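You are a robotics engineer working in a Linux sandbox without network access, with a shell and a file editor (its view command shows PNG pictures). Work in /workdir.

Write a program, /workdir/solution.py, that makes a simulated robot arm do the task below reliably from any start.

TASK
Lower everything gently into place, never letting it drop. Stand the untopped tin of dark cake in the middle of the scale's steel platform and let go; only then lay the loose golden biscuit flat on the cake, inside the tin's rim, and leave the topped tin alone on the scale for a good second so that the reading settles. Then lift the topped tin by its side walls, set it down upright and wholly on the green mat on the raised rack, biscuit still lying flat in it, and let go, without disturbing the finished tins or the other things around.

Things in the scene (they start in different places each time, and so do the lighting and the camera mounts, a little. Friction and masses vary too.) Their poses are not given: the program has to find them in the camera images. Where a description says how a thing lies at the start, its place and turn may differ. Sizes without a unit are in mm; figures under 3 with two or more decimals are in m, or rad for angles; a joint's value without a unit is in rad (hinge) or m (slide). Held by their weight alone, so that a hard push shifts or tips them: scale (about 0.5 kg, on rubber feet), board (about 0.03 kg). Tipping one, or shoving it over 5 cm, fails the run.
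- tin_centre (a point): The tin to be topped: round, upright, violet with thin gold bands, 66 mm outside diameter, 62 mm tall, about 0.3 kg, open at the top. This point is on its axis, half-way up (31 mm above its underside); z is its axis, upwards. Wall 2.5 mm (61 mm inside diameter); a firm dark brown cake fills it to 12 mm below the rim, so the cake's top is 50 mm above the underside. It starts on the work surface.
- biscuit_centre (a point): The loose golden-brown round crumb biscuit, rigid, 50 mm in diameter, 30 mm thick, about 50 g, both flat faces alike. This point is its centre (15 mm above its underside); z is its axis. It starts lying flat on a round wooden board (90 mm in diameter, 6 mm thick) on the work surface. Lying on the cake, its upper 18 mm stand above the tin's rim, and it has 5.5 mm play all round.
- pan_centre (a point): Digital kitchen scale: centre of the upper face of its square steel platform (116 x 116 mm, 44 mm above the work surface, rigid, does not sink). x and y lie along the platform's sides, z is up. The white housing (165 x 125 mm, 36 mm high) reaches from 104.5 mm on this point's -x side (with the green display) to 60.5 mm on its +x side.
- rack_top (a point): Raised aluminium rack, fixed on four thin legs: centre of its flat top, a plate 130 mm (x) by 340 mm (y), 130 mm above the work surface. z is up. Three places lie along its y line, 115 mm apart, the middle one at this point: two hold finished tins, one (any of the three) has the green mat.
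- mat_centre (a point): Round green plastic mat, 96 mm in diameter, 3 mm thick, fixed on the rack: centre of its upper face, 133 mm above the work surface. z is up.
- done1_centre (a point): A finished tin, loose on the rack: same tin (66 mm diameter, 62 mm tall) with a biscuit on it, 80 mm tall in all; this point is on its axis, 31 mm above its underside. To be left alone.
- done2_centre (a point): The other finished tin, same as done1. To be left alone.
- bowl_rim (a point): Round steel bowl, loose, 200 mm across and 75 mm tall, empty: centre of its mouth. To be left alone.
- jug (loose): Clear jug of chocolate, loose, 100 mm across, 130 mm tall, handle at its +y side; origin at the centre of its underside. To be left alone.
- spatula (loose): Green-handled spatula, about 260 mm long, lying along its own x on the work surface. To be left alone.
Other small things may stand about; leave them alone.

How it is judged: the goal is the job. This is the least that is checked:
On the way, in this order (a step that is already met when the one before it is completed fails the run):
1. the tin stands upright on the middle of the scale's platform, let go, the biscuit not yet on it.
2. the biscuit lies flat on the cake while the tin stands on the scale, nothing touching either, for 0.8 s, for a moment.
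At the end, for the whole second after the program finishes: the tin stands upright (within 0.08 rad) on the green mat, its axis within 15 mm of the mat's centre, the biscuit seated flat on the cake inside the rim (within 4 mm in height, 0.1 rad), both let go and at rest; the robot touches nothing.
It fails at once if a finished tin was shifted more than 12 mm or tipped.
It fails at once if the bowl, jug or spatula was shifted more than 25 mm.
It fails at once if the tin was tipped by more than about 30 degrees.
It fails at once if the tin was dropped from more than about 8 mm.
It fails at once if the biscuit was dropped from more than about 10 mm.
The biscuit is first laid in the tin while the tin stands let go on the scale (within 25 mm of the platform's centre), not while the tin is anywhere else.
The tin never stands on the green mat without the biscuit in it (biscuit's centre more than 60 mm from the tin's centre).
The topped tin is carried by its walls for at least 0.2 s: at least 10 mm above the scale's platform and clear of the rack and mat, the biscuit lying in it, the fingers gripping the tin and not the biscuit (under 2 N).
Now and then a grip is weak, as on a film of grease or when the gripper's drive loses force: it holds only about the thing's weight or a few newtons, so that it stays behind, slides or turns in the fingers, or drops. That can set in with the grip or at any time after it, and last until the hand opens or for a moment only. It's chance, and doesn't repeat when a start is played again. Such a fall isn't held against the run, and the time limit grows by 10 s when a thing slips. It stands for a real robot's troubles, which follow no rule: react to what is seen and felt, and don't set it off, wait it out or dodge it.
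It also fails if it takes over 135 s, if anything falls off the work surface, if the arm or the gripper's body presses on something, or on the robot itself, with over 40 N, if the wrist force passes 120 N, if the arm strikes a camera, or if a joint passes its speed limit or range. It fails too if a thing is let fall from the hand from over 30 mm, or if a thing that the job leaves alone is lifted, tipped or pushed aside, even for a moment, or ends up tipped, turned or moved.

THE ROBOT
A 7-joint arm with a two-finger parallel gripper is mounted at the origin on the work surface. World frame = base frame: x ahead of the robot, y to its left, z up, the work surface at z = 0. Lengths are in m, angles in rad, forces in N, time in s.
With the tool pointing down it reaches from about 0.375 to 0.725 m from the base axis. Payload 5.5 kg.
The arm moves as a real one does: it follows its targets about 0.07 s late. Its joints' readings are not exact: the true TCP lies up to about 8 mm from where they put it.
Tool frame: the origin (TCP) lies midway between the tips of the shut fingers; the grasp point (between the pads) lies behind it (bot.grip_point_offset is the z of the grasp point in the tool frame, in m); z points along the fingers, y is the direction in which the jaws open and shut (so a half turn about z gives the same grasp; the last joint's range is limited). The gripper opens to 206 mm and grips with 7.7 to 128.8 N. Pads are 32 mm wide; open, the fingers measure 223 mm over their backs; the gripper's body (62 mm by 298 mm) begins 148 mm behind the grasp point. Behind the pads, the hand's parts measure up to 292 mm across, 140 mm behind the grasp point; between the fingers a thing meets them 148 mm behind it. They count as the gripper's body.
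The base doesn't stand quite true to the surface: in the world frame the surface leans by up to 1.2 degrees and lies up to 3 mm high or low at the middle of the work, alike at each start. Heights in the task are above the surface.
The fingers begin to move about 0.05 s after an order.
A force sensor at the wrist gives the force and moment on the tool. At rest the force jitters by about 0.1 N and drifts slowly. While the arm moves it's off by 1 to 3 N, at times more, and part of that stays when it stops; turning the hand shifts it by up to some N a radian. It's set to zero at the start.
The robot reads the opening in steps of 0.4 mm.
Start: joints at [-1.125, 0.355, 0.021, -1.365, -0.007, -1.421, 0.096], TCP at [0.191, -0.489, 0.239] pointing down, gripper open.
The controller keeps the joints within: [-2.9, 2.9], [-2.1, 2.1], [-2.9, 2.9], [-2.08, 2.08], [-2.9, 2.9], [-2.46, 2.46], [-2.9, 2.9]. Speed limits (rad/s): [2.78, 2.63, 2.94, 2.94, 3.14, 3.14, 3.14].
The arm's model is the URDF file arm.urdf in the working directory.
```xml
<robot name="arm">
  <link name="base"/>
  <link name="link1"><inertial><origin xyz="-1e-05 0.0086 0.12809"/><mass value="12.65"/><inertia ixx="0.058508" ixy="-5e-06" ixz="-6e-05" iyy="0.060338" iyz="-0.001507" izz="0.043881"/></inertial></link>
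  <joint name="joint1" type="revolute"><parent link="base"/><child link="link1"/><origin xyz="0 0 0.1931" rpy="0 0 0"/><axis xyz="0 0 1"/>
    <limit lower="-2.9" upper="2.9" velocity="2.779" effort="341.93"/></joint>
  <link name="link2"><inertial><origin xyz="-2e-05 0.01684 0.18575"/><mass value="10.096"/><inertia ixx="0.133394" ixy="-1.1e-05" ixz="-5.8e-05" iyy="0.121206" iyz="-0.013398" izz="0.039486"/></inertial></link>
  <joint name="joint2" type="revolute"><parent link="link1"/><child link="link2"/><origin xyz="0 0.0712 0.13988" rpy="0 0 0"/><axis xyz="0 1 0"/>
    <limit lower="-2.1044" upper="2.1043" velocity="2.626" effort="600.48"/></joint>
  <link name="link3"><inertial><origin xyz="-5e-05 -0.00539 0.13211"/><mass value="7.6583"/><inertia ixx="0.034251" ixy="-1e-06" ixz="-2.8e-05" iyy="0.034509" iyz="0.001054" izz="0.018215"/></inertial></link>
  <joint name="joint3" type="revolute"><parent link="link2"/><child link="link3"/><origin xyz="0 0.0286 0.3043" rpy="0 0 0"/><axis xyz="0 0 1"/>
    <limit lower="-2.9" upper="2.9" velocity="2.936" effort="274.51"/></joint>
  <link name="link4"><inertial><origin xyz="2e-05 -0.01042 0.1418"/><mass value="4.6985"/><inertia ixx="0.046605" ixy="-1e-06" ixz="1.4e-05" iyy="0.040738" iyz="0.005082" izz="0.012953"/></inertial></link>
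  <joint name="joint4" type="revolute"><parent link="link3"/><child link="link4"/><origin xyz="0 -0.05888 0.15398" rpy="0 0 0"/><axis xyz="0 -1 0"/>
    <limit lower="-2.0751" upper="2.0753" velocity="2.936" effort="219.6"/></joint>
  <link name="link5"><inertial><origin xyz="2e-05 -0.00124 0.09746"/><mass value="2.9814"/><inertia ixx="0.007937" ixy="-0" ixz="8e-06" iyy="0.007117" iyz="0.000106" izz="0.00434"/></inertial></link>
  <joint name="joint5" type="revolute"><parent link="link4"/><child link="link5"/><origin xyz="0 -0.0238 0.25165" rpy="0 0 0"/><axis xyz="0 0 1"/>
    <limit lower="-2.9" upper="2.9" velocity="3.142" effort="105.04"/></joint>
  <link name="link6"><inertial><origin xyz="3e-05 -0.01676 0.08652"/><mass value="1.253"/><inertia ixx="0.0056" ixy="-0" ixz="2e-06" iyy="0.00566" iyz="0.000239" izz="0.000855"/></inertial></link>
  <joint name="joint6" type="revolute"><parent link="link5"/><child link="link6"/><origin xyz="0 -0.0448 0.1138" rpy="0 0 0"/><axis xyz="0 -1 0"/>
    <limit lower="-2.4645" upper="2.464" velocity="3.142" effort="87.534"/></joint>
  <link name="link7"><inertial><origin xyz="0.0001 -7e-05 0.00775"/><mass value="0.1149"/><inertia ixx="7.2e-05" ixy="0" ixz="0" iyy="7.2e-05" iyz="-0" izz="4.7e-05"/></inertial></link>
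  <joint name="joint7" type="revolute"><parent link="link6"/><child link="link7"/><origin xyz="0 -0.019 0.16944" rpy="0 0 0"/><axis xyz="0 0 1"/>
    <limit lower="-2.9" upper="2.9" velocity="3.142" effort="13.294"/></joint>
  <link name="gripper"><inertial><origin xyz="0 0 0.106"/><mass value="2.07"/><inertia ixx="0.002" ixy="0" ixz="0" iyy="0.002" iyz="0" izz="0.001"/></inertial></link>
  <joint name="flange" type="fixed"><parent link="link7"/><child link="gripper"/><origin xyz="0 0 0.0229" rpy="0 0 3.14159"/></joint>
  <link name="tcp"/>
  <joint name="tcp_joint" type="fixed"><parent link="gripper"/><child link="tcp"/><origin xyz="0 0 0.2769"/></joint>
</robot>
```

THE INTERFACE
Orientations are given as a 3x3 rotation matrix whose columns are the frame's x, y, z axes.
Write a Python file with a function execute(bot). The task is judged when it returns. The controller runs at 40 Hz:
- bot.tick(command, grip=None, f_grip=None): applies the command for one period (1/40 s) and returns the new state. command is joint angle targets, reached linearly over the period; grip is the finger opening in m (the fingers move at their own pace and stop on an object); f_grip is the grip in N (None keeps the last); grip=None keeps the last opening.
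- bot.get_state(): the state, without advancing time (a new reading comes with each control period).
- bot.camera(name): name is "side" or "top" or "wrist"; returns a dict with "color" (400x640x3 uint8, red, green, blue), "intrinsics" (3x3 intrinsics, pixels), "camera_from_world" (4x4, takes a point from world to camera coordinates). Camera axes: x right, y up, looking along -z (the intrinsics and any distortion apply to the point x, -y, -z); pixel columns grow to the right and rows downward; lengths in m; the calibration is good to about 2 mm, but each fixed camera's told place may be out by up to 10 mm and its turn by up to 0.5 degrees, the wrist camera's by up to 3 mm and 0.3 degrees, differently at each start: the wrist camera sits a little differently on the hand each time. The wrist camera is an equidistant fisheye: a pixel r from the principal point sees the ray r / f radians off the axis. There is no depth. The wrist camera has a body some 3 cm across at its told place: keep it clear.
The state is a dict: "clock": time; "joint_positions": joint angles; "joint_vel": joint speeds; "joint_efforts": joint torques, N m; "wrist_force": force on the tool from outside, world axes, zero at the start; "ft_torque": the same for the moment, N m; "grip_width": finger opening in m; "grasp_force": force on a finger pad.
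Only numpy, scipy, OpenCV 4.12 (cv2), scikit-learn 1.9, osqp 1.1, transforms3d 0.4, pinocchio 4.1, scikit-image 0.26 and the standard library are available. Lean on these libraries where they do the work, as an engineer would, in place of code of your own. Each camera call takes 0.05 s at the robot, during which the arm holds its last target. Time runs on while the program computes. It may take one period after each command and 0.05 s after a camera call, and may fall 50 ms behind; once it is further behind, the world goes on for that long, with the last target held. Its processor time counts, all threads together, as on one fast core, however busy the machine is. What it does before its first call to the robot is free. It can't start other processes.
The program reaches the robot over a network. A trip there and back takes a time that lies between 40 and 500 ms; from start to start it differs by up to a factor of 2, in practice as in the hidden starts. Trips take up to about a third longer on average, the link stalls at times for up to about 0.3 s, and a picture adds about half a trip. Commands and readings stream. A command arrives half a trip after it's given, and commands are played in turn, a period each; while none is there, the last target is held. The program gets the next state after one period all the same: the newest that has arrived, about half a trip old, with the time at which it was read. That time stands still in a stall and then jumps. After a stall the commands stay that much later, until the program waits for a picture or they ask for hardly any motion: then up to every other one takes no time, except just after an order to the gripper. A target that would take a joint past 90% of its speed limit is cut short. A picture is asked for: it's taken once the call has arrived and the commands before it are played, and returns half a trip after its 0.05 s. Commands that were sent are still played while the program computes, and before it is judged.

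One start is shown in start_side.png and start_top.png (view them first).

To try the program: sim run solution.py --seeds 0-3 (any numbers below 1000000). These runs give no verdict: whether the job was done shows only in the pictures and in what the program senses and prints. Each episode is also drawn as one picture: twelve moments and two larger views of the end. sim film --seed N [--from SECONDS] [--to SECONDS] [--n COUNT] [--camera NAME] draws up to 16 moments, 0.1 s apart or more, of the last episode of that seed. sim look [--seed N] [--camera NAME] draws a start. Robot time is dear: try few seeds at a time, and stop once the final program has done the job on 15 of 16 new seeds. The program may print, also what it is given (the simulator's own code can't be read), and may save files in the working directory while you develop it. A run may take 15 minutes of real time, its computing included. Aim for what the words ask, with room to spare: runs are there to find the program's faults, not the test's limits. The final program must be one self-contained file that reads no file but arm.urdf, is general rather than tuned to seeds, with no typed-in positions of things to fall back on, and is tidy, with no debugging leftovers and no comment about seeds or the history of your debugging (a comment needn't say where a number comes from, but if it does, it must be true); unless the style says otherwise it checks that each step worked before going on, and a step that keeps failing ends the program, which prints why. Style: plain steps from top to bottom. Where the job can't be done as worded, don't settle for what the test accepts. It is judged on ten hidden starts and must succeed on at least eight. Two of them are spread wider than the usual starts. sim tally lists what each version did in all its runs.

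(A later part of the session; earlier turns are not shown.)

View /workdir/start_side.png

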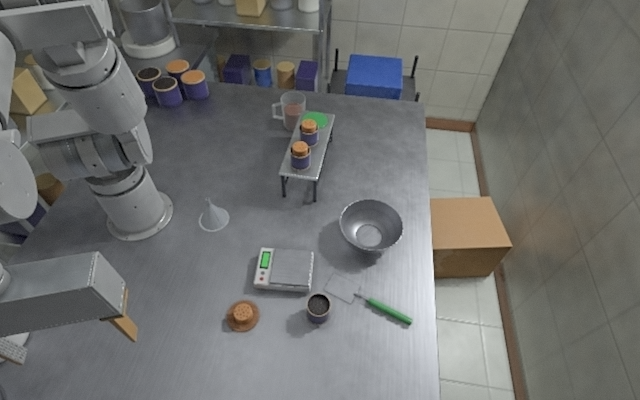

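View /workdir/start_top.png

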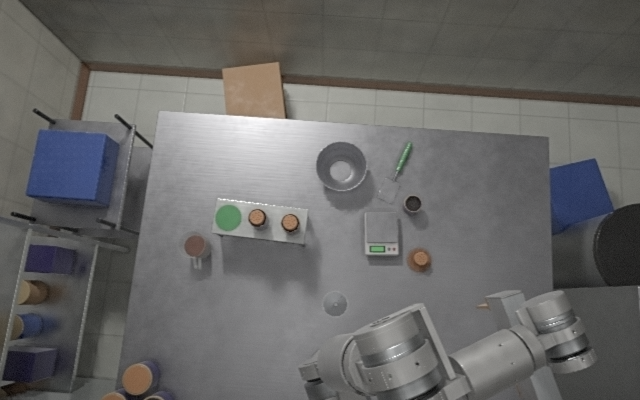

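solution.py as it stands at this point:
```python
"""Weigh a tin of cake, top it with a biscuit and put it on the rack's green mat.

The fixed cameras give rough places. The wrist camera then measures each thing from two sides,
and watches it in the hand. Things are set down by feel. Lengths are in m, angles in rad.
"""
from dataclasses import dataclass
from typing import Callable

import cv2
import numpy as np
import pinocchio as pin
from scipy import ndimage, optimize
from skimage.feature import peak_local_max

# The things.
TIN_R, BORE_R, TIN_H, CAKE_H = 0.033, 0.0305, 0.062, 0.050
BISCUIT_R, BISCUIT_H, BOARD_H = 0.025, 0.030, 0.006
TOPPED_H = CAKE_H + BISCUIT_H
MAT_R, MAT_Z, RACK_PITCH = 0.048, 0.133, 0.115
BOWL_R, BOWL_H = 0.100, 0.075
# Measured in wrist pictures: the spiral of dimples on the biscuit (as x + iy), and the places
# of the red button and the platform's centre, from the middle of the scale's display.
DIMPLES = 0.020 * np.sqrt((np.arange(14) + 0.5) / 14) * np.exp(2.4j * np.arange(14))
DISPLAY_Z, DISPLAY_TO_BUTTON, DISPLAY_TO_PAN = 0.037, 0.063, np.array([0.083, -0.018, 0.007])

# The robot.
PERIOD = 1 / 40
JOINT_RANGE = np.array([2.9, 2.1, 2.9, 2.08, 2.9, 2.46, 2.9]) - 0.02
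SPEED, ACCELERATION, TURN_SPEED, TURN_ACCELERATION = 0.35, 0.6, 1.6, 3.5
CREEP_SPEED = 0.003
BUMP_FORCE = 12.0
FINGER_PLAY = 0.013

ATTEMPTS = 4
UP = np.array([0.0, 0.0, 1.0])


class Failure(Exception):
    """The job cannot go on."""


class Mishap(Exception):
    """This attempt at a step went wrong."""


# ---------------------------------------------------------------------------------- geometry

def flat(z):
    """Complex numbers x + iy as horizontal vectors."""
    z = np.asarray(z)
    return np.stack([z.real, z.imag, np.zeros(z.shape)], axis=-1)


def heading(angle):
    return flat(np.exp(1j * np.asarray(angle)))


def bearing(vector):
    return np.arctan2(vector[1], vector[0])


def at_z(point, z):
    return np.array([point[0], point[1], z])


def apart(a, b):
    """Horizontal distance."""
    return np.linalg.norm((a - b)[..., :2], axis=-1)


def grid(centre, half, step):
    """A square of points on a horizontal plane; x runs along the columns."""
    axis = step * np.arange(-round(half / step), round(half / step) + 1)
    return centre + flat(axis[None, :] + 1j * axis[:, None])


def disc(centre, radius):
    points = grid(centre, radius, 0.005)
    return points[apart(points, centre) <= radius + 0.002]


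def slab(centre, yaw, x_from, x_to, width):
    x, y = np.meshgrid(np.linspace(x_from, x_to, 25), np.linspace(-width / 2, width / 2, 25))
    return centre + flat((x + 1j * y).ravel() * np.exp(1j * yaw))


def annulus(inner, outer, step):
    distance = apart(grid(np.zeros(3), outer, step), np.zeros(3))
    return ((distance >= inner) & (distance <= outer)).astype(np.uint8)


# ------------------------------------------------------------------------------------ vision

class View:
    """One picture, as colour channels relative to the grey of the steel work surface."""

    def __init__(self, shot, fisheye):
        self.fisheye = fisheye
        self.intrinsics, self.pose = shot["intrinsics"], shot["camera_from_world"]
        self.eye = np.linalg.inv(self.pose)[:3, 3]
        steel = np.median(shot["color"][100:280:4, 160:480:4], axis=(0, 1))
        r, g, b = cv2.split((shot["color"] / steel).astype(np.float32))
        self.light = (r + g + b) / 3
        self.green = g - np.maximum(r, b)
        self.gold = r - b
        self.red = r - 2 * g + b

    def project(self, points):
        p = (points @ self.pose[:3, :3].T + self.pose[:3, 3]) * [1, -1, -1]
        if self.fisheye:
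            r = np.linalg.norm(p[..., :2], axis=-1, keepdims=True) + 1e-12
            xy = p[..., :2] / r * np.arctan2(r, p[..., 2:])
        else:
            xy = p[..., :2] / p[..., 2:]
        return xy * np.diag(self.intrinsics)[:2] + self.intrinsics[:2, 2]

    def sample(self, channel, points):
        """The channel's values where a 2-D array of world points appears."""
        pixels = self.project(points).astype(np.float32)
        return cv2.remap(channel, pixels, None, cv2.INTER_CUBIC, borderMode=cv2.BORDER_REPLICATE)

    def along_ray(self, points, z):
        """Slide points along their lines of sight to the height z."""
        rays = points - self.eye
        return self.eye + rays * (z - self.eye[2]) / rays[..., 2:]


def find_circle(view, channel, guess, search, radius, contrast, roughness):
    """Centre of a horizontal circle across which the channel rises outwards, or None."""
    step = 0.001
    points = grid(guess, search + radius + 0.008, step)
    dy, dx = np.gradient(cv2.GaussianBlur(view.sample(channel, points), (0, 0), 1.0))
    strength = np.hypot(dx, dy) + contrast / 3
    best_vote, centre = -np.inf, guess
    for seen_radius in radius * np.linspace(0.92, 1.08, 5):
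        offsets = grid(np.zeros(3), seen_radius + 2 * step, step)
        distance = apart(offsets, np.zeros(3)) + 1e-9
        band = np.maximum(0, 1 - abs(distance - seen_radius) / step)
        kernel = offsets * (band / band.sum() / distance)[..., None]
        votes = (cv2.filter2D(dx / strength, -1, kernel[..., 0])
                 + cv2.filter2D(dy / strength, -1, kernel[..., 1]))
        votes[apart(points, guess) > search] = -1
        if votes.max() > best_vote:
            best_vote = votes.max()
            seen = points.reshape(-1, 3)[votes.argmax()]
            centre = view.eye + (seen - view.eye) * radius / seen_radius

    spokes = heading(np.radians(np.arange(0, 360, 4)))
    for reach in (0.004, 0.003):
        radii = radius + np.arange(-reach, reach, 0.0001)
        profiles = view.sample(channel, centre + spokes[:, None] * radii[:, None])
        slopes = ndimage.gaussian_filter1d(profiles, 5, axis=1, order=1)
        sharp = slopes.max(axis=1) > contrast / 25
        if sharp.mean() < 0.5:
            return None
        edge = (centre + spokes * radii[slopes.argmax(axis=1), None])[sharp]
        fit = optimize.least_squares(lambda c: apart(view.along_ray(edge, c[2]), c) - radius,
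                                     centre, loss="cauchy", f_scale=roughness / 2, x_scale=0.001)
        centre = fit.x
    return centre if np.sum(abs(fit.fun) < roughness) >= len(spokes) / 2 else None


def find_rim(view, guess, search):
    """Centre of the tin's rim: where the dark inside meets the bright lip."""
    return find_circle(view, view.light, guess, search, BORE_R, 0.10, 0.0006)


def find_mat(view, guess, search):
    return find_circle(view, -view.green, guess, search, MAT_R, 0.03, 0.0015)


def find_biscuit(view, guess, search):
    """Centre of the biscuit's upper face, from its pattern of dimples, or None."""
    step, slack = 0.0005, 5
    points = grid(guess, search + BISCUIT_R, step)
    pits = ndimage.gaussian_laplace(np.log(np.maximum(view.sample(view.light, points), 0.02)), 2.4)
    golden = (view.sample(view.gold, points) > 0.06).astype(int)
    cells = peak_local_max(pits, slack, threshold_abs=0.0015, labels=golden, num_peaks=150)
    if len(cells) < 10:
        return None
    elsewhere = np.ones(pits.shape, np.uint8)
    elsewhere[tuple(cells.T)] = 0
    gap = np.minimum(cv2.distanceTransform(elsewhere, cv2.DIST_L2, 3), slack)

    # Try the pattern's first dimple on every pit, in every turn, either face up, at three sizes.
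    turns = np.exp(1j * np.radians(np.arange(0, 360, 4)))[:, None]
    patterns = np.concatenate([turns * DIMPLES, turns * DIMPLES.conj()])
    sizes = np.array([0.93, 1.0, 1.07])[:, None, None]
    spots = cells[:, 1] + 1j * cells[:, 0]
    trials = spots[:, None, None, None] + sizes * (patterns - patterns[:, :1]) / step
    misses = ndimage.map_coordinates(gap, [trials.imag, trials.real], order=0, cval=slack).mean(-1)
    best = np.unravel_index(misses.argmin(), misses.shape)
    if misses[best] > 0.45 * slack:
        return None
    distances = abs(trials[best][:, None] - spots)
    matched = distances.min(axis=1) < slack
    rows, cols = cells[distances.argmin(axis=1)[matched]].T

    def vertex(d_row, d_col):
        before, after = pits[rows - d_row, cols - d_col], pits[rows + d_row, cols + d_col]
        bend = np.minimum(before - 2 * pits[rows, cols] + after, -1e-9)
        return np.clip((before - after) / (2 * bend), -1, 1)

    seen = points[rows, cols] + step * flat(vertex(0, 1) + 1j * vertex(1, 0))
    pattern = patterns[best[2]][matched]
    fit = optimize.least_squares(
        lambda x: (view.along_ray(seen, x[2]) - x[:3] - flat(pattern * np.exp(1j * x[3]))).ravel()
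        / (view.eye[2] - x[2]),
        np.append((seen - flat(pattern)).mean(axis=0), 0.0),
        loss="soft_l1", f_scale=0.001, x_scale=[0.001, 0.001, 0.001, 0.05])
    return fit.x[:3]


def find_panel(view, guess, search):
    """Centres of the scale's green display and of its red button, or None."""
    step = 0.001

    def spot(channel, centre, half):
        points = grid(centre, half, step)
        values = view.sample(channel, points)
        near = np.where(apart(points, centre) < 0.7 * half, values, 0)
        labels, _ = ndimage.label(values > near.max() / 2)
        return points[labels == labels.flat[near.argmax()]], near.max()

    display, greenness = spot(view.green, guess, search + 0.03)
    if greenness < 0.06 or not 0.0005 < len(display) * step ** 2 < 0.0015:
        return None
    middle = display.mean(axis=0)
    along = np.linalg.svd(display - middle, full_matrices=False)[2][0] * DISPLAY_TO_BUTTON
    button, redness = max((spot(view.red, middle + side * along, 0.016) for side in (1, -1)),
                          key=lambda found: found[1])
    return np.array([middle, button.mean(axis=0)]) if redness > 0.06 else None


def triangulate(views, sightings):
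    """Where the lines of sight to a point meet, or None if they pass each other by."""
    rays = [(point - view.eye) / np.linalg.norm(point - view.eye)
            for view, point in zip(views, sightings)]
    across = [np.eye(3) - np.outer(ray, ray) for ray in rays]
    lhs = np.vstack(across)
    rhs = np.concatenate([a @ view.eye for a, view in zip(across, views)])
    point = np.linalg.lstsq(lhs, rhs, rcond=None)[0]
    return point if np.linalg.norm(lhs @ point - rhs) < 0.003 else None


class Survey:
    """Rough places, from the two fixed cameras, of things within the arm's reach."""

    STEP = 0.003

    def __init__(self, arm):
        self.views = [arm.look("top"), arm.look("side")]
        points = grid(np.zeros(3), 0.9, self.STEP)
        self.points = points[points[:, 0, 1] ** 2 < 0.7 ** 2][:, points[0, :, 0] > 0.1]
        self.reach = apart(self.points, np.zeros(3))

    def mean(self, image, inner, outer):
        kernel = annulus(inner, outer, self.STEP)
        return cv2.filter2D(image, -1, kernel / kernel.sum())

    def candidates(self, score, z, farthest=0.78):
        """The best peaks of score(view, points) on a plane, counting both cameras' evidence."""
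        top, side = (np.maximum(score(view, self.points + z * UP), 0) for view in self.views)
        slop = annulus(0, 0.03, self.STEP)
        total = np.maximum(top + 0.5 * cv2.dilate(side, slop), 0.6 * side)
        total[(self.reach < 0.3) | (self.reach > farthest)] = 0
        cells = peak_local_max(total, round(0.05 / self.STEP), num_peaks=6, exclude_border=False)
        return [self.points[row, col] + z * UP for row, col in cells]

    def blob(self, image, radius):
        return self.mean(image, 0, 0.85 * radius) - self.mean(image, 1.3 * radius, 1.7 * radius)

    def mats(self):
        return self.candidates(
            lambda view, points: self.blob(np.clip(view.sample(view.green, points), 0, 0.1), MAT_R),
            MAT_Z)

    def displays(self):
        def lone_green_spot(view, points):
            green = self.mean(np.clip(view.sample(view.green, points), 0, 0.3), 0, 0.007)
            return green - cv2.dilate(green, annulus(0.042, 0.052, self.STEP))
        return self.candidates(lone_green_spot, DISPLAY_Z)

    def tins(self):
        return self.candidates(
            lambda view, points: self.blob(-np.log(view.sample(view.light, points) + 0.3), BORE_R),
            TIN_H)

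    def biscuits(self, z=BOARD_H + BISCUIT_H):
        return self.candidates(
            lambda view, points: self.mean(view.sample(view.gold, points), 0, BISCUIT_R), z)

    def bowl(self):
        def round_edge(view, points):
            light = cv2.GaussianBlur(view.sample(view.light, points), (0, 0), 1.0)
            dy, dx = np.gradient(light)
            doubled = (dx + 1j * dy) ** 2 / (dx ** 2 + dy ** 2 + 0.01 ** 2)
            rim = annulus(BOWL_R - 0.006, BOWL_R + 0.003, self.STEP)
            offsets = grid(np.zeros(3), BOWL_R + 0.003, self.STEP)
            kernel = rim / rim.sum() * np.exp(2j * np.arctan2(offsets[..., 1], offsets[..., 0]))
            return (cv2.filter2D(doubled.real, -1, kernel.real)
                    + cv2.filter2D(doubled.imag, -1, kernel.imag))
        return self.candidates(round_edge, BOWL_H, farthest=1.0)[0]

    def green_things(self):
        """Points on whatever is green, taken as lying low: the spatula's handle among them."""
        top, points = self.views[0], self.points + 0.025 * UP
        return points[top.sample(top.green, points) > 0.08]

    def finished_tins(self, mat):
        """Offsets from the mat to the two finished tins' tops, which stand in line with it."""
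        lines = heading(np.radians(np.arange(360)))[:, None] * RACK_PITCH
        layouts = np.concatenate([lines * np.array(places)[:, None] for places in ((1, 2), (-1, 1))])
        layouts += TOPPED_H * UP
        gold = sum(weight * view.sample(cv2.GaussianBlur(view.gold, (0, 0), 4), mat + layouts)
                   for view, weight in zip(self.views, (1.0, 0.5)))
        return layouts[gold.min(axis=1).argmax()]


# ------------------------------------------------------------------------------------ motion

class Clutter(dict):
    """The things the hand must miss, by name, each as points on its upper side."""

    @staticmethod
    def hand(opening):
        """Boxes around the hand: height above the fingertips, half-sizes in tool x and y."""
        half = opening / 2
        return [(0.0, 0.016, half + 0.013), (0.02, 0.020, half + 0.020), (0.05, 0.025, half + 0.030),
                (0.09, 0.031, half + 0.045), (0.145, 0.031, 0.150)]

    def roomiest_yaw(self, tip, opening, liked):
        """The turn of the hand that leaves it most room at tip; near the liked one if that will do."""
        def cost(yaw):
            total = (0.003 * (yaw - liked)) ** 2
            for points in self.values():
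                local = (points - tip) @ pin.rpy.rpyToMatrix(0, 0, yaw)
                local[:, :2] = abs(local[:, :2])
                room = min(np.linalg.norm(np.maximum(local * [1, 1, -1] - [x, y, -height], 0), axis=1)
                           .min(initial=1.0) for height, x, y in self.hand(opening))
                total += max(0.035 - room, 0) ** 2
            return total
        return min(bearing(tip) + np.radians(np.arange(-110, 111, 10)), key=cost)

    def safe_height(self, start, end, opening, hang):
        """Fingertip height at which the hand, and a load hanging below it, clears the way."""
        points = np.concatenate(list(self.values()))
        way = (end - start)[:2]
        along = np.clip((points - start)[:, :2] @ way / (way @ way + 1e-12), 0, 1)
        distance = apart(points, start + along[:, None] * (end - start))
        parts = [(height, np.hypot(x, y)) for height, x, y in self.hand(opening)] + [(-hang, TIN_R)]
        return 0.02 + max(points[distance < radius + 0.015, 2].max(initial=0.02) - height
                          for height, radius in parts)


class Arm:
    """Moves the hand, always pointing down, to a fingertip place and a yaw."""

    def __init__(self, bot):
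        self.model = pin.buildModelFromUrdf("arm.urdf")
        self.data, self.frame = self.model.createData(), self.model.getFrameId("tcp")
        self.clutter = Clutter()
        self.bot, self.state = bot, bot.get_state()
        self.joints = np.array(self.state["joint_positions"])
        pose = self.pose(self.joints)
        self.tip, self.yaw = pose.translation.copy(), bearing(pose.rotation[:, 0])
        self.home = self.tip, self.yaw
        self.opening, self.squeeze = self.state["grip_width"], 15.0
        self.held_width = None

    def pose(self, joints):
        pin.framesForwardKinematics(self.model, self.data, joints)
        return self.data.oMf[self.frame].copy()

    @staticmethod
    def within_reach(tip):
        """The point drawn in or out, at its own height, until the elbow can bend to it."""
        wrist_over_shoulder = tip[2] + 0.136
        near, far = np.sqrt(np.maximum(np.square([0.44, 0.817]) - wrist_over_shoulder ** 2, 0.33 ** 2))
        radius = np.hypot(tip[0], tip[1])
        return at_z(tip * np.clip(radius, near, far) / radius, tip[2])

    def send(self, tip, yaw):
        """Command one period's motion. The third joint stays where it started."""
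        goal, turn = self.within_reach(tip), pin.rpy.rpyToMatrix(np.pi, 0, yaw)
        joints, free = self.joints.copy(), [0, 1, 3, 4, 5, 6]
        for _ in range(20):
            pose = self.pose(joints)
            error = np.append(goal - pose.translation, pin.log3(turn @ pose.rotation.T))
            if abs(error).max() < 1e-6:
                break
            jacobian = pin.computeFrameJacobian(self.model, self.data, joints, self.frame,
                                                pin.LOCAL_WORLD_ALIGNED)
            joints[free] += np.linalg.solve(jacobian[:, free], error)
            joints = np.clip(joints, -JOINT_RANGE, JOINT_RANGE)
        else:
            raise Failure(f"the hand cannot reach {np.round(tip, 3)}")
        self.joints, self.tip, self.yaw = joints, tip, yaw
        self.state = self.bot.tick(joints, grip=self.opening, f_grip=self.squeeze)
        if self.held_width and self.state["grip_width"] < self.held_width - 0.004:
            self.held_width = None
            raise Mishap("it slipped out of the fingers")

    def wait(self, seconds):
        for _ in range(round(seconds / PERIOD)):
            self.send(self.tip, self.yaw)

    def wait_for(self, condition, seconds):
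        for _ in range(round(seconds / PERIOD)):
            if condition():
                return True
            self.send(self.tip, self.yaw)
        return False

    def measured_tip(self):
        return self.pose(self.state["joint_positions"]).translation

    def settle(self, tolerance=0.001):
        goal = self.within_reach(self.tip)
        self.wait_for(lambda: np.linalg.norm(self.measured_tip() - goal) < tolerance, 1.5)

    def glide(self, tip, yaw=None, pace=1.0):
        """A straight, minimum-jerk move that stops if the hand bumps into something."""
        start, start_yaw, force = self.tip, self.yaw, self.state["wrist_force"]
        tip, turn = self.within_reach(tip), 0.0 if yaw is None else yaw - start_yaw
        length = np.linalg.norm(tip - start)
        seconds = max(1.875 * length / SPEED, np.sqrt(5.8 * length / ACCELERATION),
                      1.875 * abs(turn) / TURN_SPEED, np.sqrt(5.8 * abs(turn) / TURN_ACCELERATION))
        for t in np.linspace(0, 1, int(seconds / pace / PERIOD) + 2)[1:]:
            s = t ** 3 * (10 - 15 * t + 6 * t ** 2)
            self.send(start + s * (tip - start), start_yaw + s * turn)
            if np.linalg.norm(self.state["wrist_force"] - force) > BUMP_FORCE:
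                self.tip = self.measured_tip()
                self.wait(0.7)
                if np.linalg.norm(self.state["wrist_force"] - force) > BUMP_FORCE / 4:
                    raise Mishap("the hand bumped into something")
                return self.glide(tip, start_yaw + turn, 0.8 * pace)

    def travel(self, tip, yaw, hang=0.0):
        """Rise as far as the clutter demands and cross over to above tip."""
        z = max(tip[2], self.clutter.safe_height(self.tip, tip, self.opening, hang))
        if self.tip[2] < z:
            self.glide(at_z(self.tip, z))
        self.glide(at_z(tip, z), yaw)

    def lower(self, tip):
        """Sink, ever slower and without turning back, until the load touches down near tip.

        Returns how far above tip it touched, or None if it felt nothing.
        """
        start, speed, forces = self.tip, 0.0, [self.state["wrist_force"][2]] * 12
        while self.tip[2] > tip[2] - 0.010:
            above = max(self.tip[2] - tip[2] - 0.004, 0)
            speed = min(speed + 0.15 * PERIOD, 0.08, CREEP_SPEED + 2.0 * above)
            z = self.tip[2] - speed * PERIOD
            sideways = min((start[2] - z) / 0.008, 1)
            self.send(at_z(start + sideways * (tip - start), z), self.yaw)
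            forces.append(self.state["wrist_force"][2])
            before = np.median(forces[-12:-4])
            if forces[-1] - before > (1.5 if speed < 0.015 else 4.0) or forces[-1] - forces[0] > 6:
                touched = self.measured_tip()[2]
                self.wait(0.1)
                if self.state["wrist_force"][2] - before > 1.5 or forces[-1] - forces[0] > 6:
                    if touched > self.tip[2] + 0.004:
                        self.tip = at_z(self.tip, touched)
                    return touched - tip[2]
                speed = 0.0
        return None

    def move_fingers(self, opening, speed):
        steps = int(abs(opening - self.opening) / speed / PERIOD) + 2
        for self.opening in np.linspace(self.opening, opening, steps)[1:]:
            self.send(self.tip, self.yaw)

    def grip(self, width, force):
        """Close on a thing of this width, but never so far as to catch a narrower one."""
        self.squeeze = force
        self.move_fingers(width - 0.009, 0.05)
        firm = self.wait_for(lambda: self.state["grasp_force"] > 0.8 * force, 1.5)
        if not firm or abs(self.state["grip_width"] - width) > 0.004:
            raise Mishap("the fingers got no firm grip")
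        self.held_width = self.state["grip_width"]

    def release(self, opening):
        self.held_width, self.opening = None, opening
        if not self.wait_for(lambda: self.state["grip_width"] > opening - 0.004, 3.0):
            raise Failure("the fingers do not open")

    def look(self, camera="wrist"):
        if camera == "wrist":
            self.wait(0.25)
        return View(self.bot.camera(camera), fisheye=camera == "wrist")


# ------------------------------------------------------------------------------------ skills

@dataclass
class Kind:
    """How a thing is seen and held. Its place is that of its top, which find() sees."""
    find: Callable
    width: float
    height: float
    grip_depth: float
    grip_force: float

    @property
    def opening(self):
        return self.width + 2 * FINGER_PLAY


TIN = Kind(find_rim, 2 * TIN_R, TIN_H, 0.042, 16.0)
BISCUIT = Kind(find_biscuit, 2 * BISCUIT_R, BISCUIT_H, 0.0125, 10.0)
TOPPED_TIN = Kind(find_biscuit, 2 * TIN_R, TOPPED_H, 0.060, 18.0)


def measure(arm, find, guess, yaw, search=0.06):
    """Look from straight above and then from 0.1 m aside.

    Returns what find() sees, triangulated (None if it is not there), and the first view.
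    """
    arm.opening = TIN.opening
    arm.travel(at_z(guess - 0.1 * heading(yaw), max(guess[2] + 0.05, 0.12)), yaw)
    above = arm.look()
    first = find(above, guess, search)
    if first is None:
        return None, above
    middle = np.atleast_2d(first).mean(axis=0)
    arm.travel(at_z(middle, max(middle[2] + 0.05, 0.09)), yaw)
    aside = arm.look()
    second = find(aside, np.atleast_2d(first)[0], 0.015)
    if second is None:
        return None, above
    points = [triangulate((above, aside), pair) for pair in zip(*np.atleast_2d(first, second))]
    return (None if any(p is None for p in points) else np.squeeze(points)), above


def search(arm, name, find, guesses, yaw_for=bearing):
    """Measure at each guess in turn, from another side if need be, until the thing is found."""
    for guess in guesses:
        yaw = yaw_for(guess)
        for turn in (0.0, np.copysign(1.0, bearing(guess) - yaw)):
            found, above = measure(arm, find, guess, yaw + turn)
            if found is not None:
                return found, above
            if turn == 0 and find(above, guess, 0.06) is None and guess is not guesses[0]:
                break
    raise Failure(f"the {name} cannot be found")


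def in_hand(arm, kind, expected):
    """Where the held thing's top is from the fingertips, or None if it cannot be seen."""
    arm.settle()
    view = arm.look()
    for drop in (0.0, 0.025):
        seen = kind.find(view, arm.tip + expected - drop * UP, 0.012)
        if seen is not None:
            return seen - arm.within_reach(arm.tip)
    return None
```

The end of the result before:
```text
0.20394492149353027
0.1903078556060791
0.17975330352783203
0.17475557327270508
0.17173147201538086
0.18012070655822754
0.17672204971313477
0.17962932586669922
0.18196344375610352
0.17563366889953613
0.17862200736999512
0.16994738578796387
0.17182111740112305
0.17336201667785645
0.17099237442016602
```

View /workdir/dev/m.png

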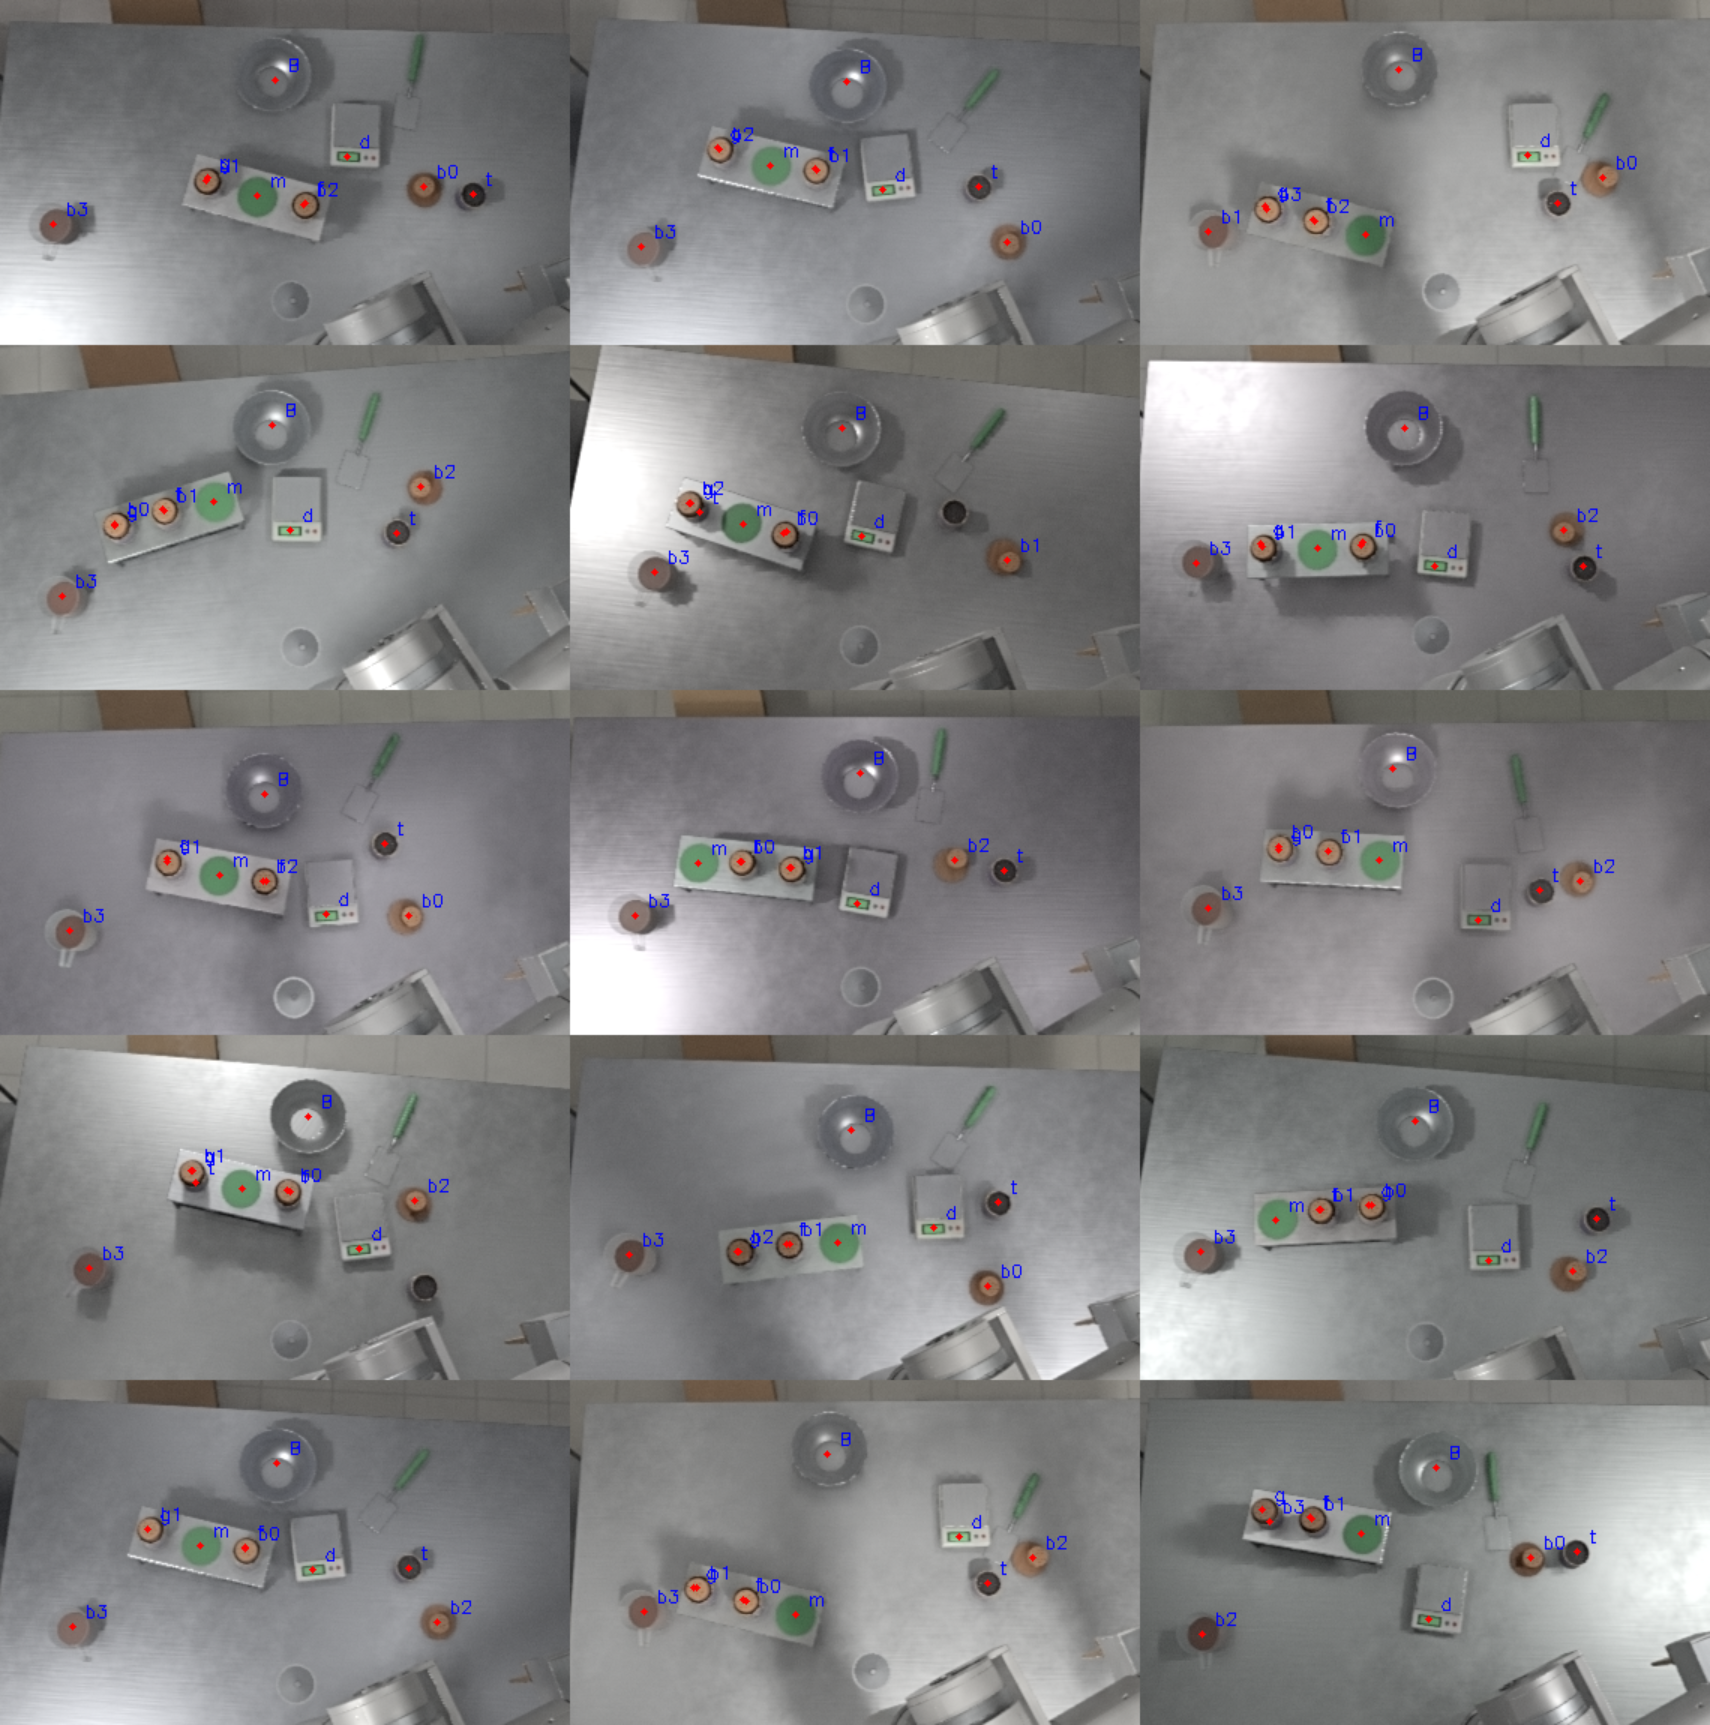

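```bash
cd /workdir; python - <<'E'
s=open('solution.py').read()
s=s[:s.index("def measure(arm")]
s=s.replace('''    def __init__(self, arm):
        self.views = [arm.look("top"), arm.look("side")]
''','''    def __init__(self, arm):
        self.views, self.clutter = [arm.look("top"), arm.look("side")], arm.clutter
''')
s=s.replace('''        top, side = (np.maximum(score(view, self.points + z * UP), 0) for view in self.views)
''','''        points = self.points + z * UP
        top, side = (np.maximum(score(view, points), 0) for view in self.views)
        for finished in skip:
            for view, scores in zip(self.views, (top, side)):
                for drop in (0.01, 0.05):
                    scores[apart(view.along_ray(points, finished[2] - drop), finished) < 0.06] = 0
''').replace("def candidates(self, score, z, farthest=0.78):","def candidates(self, score, z, skip=(), farthest=0.78):")
s=s.replace('''return [self.points[row, col] + z * UP for row, col in cells]''','return [points[row, col] for row, col in cells]').replace("num_peaks=6","num_peaks=3")
s=s.replace("            TIN_H)\n","            TIN_H, self.clutter.finished)\n")
s=s.replace('''    def biscuits(self, z=BOARD_H + BISCUIT_H):
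        return self.candidates(
            lambda view, points: self.mean(view.sample(view.gold, points), 0, BISCUIT_R), z)
''','''    def biscuits(self, z):
        def golden(view, points):
            return self.mean(view.sample(view.gold - np.maximum(view.red, 0), points), 0, BISCUIT_R)
        return self.candidates(golden, z, self.clutter.finished)
''')
s=s.replace('''each as points on its upper side."""
''','''each as points on its upper side."""

    finished = ()

    def add_rack(self, mat, to_finished):
        """Enter the rack and its finished tins; returns the direction of the rack's length."""
        self.finished = mat + to_finished
        yaw = bearing(to_finished[1])
        middle = at_z(mat + to_finished.sum(axis=0) / 3, mat[2])
        self["rack"] = slab(middle, yaw, -0.17, 0.17, 0.13)
        self["finished tins"] = np.concatenate([disc(top, TIN_R + 0.005) for top in self.finished])
        return yaw

    def ground(self, place):
        """Height of whatever lies under a place."""
        points = np.concatenate(list(self.values()))
        return points[apart(points, place) < 0.012, 2].max(initial=0.0)
''')
s=s.replace("        self.held_width = None\n\n    def pose","        self.held_width = None\n        self.jaw_centre = 0.0\n\n    def pose")
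s=s.replace("    find: Callable\n","    name: str\n    find: Callable\n").replace("TIN = Kind(find_rim",'TIN = Kind("tin", find_rim').replace("BISCUIT = Kind(find",'BISCUIT = Kind("biscuit", find').replace("TOPPED_TIN = Kind(find",'TOPPED_TIN = Kind("tin", find')
s+='''def measure(arm, find, guess, yaw):
    """Look from straight above and then from 0.1 m aside.

    Returns what find() sees, triangulated (None if it is not there), and the first view.
    """
    arm.opening = TIN.opening
    arm.travel(at_z(guess - 0.1 * heading(yaw), max(guess[2] + 0.04, 0.15)), yaw)
    above = arm.look()
    first = find(above, guess, 0.06)
    if first is None:
        return None, above
    first = np.atleast_2d(first)
    if any(np.linalg.norm(first[0] - finished) < 0.05 for finished in arm.clutter.finished):
        return None, above
    arm.travel(first.mean(axis=0) + 0.05 * UP, yaw)
    aside = arm.look()
    second = find(aside, first[0], 0.015)
    if second is None:
        return None, above
    points = [triangulate((above, aside), pair) for pair in zip(first, np.atleast_2d(second))]
    return (None if any(point is None for point in points) else np.squeeze(points)), above


def search(arm, name, find, guesses, yaw=None):
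    """Measure at each guess in turn, the first from two directions, until the thing is found."""
    for rank, guess in enumerate(guesses):
        first_yaw = bearing(guess) if yaw is None else yaw
        for turn in (0.0, np.copysign(1.0, bearing(guess) - first_yaw))[:1 if rank else 2]:
            found, above = measure(arm, find, guess, first_yaw + turn)
            if found is not None:
                return found, above
    raise Failure(f"the {name} is not to be found upright")


def whereabouts(arm, kind, left_at):
    """Guesses at a thing's place: where it left the hand, then wherever the fixed cameras say."""
    yield left_at
    arm.travel(*arm.home)
    survey = Survey(arm)
    yield from survey.tins() if kind is TIN else survey.biscuits(kind.height)


class Grasp:
    """A thing just gripped. Keeps track of where its top is from the fingertips."""

    def __init__(self, arm, kind, top, mark):
        """mark is the point that kind.find() sees, which need not lie on the thing's axis."""
        self.arm, self.kind = arm, kind
        self.mark = self.to_hand(mark - arm.measured_tip())
        self.mark_to_top = self.to_hand(top - mark)
        if self.look():
            self.mark_to_top[2] = top[2] - arm.measured_tip()[2] - self.mark[2]
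            arm.jaw_centre = np.clip((self.mark + self.mark_to_top)[1], -0.005, 0.005)
        self.first_mark = self.mark

    def to_hand(self, vector):
        return vector @ pin.rpy.rpyToMatrix(0, 0, self.arm.yaw)

    def offset(self, yaw):
        return pin.rpy.rpyToMatrix(0, 0, yaw) @ (self.mark + self.mark_to_top)

    @property
    def hang(self):
        return self.kind.height - self.offset(0.0)[2]

    def look(self):
        """Find the thing in the hand again; returns whether it was seen."""
        view = self.arm.look()
        expected = view.tip + pin.rpy.rpyToMatrix(0, 0, self.arm.yaw) @ self.mark
        for drop in (0.0, 0.025):
            seen = self.kind.find(view, expected - drop * UP, 0.015)
            if seen is not None:
                self.mark = self.to_hand(seen - view.tip)
                return True
        return False

    def carry_to(self, top, yaw):
        self.arm.travel(top - self.offset(yaw) + 0.02 * UP, yaw, self.hang)
        self.look()

    def set_down(self, top):
        """Lower the thing until it rests with its top at the given place."""
        def gap():
            return self.arm.measured_tip()[2] + self.offset(0.0)[2] - top[2]

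        if gap() > 0.003:
            touched = self.arm.lower(top - self.offset(self.arm.yaw))
            if touched is None or touched > 0.005:
                self.look()
                if gap() > 0.005:
                    raise Mishap("it met something on the way down")


def transfer(arm, kind, top, goal, goal_yaw, mark=None):
    """Move a thing whose top is at top so that its top is at goal, and let go.

    After a mishap, a thing still held is put back. Returns about where the thing now is.
    """
    arm.clutter.pop(kind.name, None)
    tip = top - kind.grip_depth * UP
    yaw = arm.clutter.roomiest_yaw(tip, kind.opening, arm.yaw)
    tip = tip - arm.jaw_centre * heading(yaw + np.pi / 2)
    arm.opening = kind.opening
    arm.travel(at_z(tip, top[2] + 0.025), yaw)
    left_at = top
    try:
        arm.glide(tip, pace=0.7)
        arm.settle()
        arm.grip(kind.width, kind.grip_force)
        grasp = Grasp(arm, kind, top, top if mark is None else mark)
        arm.glide(tip + 0.012 * UP, pace=0.6)
        grasp.look()
        if np.linalg.norm(grasp.mark - grasp.first_mark) > 0.005:
            grasp.set_down(top)
            arm.held_width = None
            raise Mishap("it slides in the fingers")
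        left_at = None
        grasp.carry_to(goal, goal_yaw)
        grasp.set_down(goal)
        left_at = goal
    except Mishap as mishap:
        print(f"{kind.name}: {mishap}")
        if arm.held_width:
            with suppress(Mishap):
                grasp.carry_to(top, yaw)
                grasp.set_down(top)
                left_at = top
            if arm.held_width and left_at is None:
                raise Failure(f"the {kind.name} can be neither set down nor put back") from mishap
    if left_at is None:
        hand = arm.measured_tip()
        left_at = at_z(hand, arm.clutter.ground(hand) + kind.height)
    arm.release(kind.opening)
    arm.glide(at_z(arm.tip, max(arm.tip[2], left_at[2] + 0.03)))
    return left_at


def tin_around(above, biscuit):
    """The rim of the tin in which this biscuit lies seated on the cake, or None."""
    rim_z = biscuit[2] - (TOPPED_H - TIN_H)
    rim = find_rim(above, at_z(biscuit, rim_z), 0.01)
    if rim is None:
        return None
    rim = above.along_ray(rim, rim_z)
    return rim if apart(rim, biscuit) < BORE_R - BISCUIT_R + 0.0015 else None


# ----------------------------------------------------------------------------------- the job

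def find_scale(arm, survey):
    """Returns the centre of the platform."""
    (display, button), _ = search(arm, "scale", find_panel, survey.displays())
    yaw = bearing(display - button) - np.pi / 2
    pan = at_z(display, (display[2] + button[2]) / 2) + pin.rpy.rpyToMatrix(0, 0, yaw) @ DISPLAY_TO_PAN
    arm.clutter["scale"] = slab(pan, yaw, -0.1045, 0.0605, 0.125)
    return pan


def find_rack(arm, survey):
    """Returns the centre of the mat, and the yaw that keeps the fingers from the finished tins."""
    guesses = survey.mats()
    to_finished = survey.finished_tins(guesses[0])
    along = arm.clutter.add_rack(guesses[0], to_finished)
    yaw = bearing(guesses[0]) + (along - bearing(guesses[0]) + np.pi / 2) % np.pi - np.pi / 2
    mat, _ = search(arm, "mat", find_mat, guesses[:1], yaw)
    arm.clutter.add_rack(mat, to_finished)
    return mat, yaw


def stand_tin_on_scale(arm, guesses, pan, yaw):
    """Returns the centre of the tin's rim."""
    goal = pan + TIN_H * UP
    rim, _ = search(arm, "tin", find_rim, guesses)
    for _ in range(ATTEMPTS):
        left_at = transfer(arm, TIN, rim, goal, yaw)
        rim, _ = search(arm, "tin", find_rim, whereabouts(arm, TIN, left_at), arm.yaw)
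        if apart(rim, goal) < 0.008 and abs(rim[2] - goal[2]) < 0.006:
            return rim
    raise Failure("the tin does not come to stand in the middle of the scale")


def lay_biscuit_in_tin(arm, guesses, rim, yaw):
    """Returns the centres of the tin's rim and of the biscuit's upper face."""
    arm.clutter["tin"] = disc(rim, TIN_R)
    biscuit, _ = search(arm, "biscuit", find_biscuit, guesses)
    for _ in range(ATTEMPTS):
        goal = rim + (TOPPED_H - TIN_H) * UP
        left_at = transfer(arm, BISCUIT, biscuit, goal, yaw)
        biscuit, above = search(arm, "biscuit", find_biscuit, whereabouts(arm, BISCUIT, left_at), arm.yaw)
        around = tin_around(above, biscuit)
        if around is not None and abs(biscuit[2] - goal[2]) < 0.005:
            return around, biscuit
        if apart(biscuit, rim) > BISCUIT_R:
            rim, _ = search(arm, "tin", find_rim, [rim], yaw)
            arm.clutter["tin"] = disc(rim, TIN_R)
    raise Failure("the biscuit does not come to lie flat on the cake")


def stand_tin_on_mat(arm, rim, biscuit, mat, yaw):
    goal = mat + TOPPED_H * UP
    for _ in range(ATTEMPTS):
        left_at = transfer(arm, TOPPED_TIN, at_z(rim, biscuit[2]), goal, yaw, mark=biscuit)
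        biscuit, above = search(arm, "topped tin", find_biscuit,
                                whereabouts(arm, TOPPED_TIN, left_at), arm.yaw)
        rim = tin_around(above, biscuit)
        if rim is None:
            raise Failure("the biscuit no longer lies in the tin")
        if apart(rim, mat) < 0.009 and abs(biscuit[2] - goal[2]) < 0.006:
            return
    raise Failure("the tin does not come to stand on the mat")


def execute(bot):
    cv2.setNumThreads(1)
    arm = Arm(bot)
    try:
        survey = Survey(arm)
        arm.clutter["bowl"] = disc(survey.bowl(), BOWL_R)
        arm.clutter["spatula"] = survey.green_things()
        rough_mat = survey.mats()[0]
        arm.clutter.add_rack(rough_mat, survey.finished_tins(rough_mat))
        tins, biscuits = survey.tins(), survey.biscuits(BOARD_H + BISCUIT_H)
        arm.clutter["biscuit"] = disc(biscuits[0], BISCUIT_R + 0.01)

        pan = find_scale(arm, survey)
        mat, rack_yaw = find_rack(arm, survey)
        scale_yaw = arm.clutter.roomiest_yaw(pan + (TIN_H - TIN.grip_depth) * UP, TIN.opening,
                                             bearing(pan))

        rim = stand_tin_on_scale(arm, tins, pan, scale_yaw)
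        rim, biscuit = lay_biscuit_in_tin(arm, biscuits, rim, scale_yaw)
        arm.wait(1.0)  # The scale's reading settles.
        stand_tin_on_mat(arm, rim, biscuit, mat, rack_yaw)
        print("done: the topped tin stands on the mat")
    except (Failure, Mishap) as reason:
        print(f"stopped: {reason}")
'''
s=s.replace("from dataclasses","from contextlib import suppress\nfrom dataclasses")
s=s.replace('''        self.eye = np.linalg.inv(self.pose)[:3, 3]
''','''        self.eye = np.linalg.inv(self.pose)[:3, 3]
''')
s=s.replace('''        view = self.arm.look()
        expected = view.tip + pin''','''        self.arm.settle()
        view, tip = self.arm.look(), self.arm.measured_tip()
        expected = tip + pin''').replace("seen - view.tip","seen - tip")
s=s.replace('''        if camera == "wrist":
            self.wait(0.25)
        return View(self.bot.camera(camera), fisheye=camera == "wrist")
''','''        if camera == "wrist":
            self.wait(0.25)
        view = View(self.bot.camera(camera), fisheye=camera == "wrist")
        self.wait(PERIOD)
        return view
''')
open('solution.py','w').write(s)
E
cat > dev/tail.py <<'E'

# ---- dev logging
import pickle as _pk, traceback as _tb, time as _tm
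np.set_printoptions(precision=4,suppress=True,linewidth=200)
class _Rec:
    def __init__(s,b):s.b=b;s.t=[];s.c=[];s.clock=0;s.ev=[]
    def __getattr__(s,n):return getattr(s.b,n)
    def tick(s,q,**k):
        k=_hook(s,k);r=s.b.tick(q,**k);s.t.append((q.copy(),k,r));s.clock=r['clock'];return r
    def camera(s,n):
        c=s.b.camera(n);s.c.append((s.clock,n,c));return c
def _hook(s,k):return k
_R=None
def _log(*a):
    _R.ev.append((_R.clock,a));print('%.1f'%_R.clock,*a)
_m=measure
def measure(arm,find,guess,yaw):
    r=_m(arm,find,guess,yaw);_log('measure',find.__name__,'guess',guess,'yaw %.2f'%yaw,'->',None if r[0] is None else r[0].ravel());return r
_l=Arm.lower
def _lower(s,tip):
    n=len(_R.t);t=_R.clock;r=_l(s,tip)
    P=np.array([s.pose(x[2]['joint_positions']).translation for x in _R.t[n:]]);k=P[:,2]<tip[2]+.014
    _log('lower %.1fs'%(_R.clock-t),'touched',None if r is None else round(r*1e3,1),'lateral max',round(apart(P[k],tip).max(initial=0)*1e3,1));return r
Arm.lower=_lower
_g=Grasp.look
def _gl(s):
    r=_g(s);_log('  inhand',r,(s.mark*1e3).round(1),'w %.1f f %.1f'%(s.arm.state['grip_width']*1e3,s.arm.state['grasp_force']));return r
Grasp.look=_gl
_ta=tin_around
def tin_around(a,b):
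    r=_ta(a,b);_log('  around',None if r is None else (r,((b-r)*1e3).round(1)));return r
_e=execute
def execute(bot):
    global _R
    _R=_Rec(bot)
    try:_e(_R)
    except Exception:_tb.print_exc();print(_tb.format_exc())
    name='%06d'%int(abs(_R.c[0][2]['camera_from_world'][0,3])*1e6);print('log',name)
    _pk.dump((_R.c,_R.t,_R.ev),open('/workdir/data/r_%s.pkl'%name,'wb'))
E
cat > dev/run.sh <<'E'
cd /workdir; cat solution.py dev/tail.py $2 > dev/logged.py; sim run dev/logged.py --seeds $1
E
sh dev/run.sh 0,11
```

```text
seed 0: ran (75.38 s, 0.26 s of it while the program computed)
  peaks (forces smoothed over 0.04 s; joint_speed as a share of its limit): {'wrist_N': 22.86, 'joint_speed': 0.44}
  printed:
    6.4 measure find_panel guess [ 0.615 -0.12   0.037] yaw -0.19 -> [ 0.6212 -0.1164  0.0438  0.6202 -0.1793  0.0428]
    10.7 measure find_mat guess [0.492 0.108 0.133] yaw 1.34 -> [0.4956 0.1106 0.1282]
    15.9 measure find_rim guess [ 0.516 -0.429  0.062] yaw -0.69 -> [ 0.5264 -0.4285  0.0674]
    19.8   inhand True [-0.5 -0.8 39.3] w 65.5 f 16.0
    22.7   inhand True [-0.6 -0.8 39. ] w 65.5 f 15.9
    26.5   inhand True [-0.9 -0.8 38.7] w 65.5 f 15.9
    29.0 lower 2.5s touched 2.2 lateral max 1.2
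    34.7 measure find_rim guess [ 0.7039 -0.1357  0.1123] yaw -0.19 -> [ 0.7061 -0.1342  0.1141]
    38.9 measure find_biscuit guess [ 0.54  -0.312  0.036] yaw -0.52 -> [ 0.5509 -0.3135  0.0414]
    42.1   inhand True [-0.8 -0.8  9.4] w 49.8 f 10.0
    44.9   inhand True [-0.8 -0.8  9.3] w 49.8 f 10.0
    49.1   inhand True [-0.8 -0.8  9.2] w 49.8 f 10.0
    52.4 lower 3.3s touched 0.7 lateral max 0.8
    57.6 measure find_biscuit guess [ 0.7061 -0.1342  0.1321] yaw -0.19 -> [ 0.7076 -0.1338  0.1333]
    57.6   around (array([ 0.7064, -0.1336,  0.1153]), array([ 1.1, -0.3, 18. ]))
    62.3   inhand True [-0.3  0.1 56.8] w 65.1 f 18.0
    64.0   inhand True [-0.2  0.3 56.7] w 65.1 f 18.0
    68.2   inhand True [-1.1  0.1 55.2] w 65.1 f 18.0
    70.4 lower 2.2s touched 7.7 lateral max 0.4
    72.6   inhand True [ 0.5  1.2 57.1] w 65.1 f 18.1
    tin: it met something on the way down
    stopped: the tin can be neither set down nor put back
    log 061084
seed 11: ran (100.43 s, 0.26 s of it while the program computed)
  peaks (forces smoothed over 0.04 s; joint_speed as a share of its limit): {'wrist_N': 24.48, 'joint_speed': 0.34}
  printed:
    7.0 measure find_panel guess [ 0.579 -0.204  0.037] yaw -0.34 -> [ 0.5968 -0.2072  0.043   0.5985 -0.2691  0.0422]
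    14.0 measure find_mat guess [0.369 0.204 0.133] yaw 1.31 -> [0.3894 0.2061 0.1265]
    19.5 measure find_rim guess [ 0.453 -0.27   0.062] yaw -0.54 -> [ 0.4727 -0.2727  0.063 ]
    23.7   inhand True [-0.5 -1.5 39.7] w 65.5 f 16.0
    25.8   inhand True [-0.6 -1.5 39.6] w 65.5 f 16.0
    30.4   inhand True [-0.4 -1.4 39.2] w 65.5 f 16.0
    33.6 lower 3.2s touched 0.2 lateral max 0.5
    39.7 measure find_rim guess [ 0.6803 -0.2229  0.1116] yaw -0.32 -> [ 0.6814 -0.2231  0.1132]
    44.5 measure find_biscuit guess [ 0.525 -0.396  0.036] yaw -0.65 -> [ 0.5472 -0.4086  0.0401]
    48.9   inhand True [-0.5 -1.  10.7] w 49.8 f 10.0
    52.0   inhand True [-0.4 -0.9 10.8] w 49.8 f 10.0
    56.0   inhand True [-0.5 -0.4 10.1] w 49.8 f 10.0
    60.0 lower 4.0s touched -0.9 lateral max 1.1
    65.9 measure find_biscuit guess [ 0.6814 -0.2231  0.1312] yaw -0.32 -> [ 0.6824 -0.2236  0.1315]
    65.9   around (array([ 0.6817, -0.2226,  0.1135]), array([ 0.7, -0.9, 18. ]))
    71.2   inhand True [-0.  -1.  56.5] w 64.3 f 18.0
    73.3   inhand True [-1.4 -1.  43.8] w 64.3 f 18.0
    tin: it slides in the fingers
    79.4 measure find_biscuit guess [ 0.6817 -0.2226  0.1315] yaw -0.32 -> [ 0.682  -0.2225  0.1312]
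    79.4   around (array([ 0.6813, -0.2218,  0.1132]), array([ 0.7, -0.7, 18. ]))
    84.9   inhand True [ 0.1 -1.  57.3] w 64.3 f 18.0
    87.9   inhand True [ 0.1 -1.  57.4] w 64.3 f 18.0
    93.1   inhand True [ 0.2 -1.8 57.6] w 64.3 f 18.0
    94.9 lower 1.8s touched 6.6 lateral max 0.6
    97.3   inhand True [ 1.7 -0.5 59.8] w 64.3 f 18.1
    tin: it met something on the way down
    stopped: the tin can be neither set down nor put back
    log 092836
seed 0 drawn, picture: /workdir/pics/film_7_0.png
seed 11 drawn, picture: /workdir/pics/film_7_11.png
2 run
```

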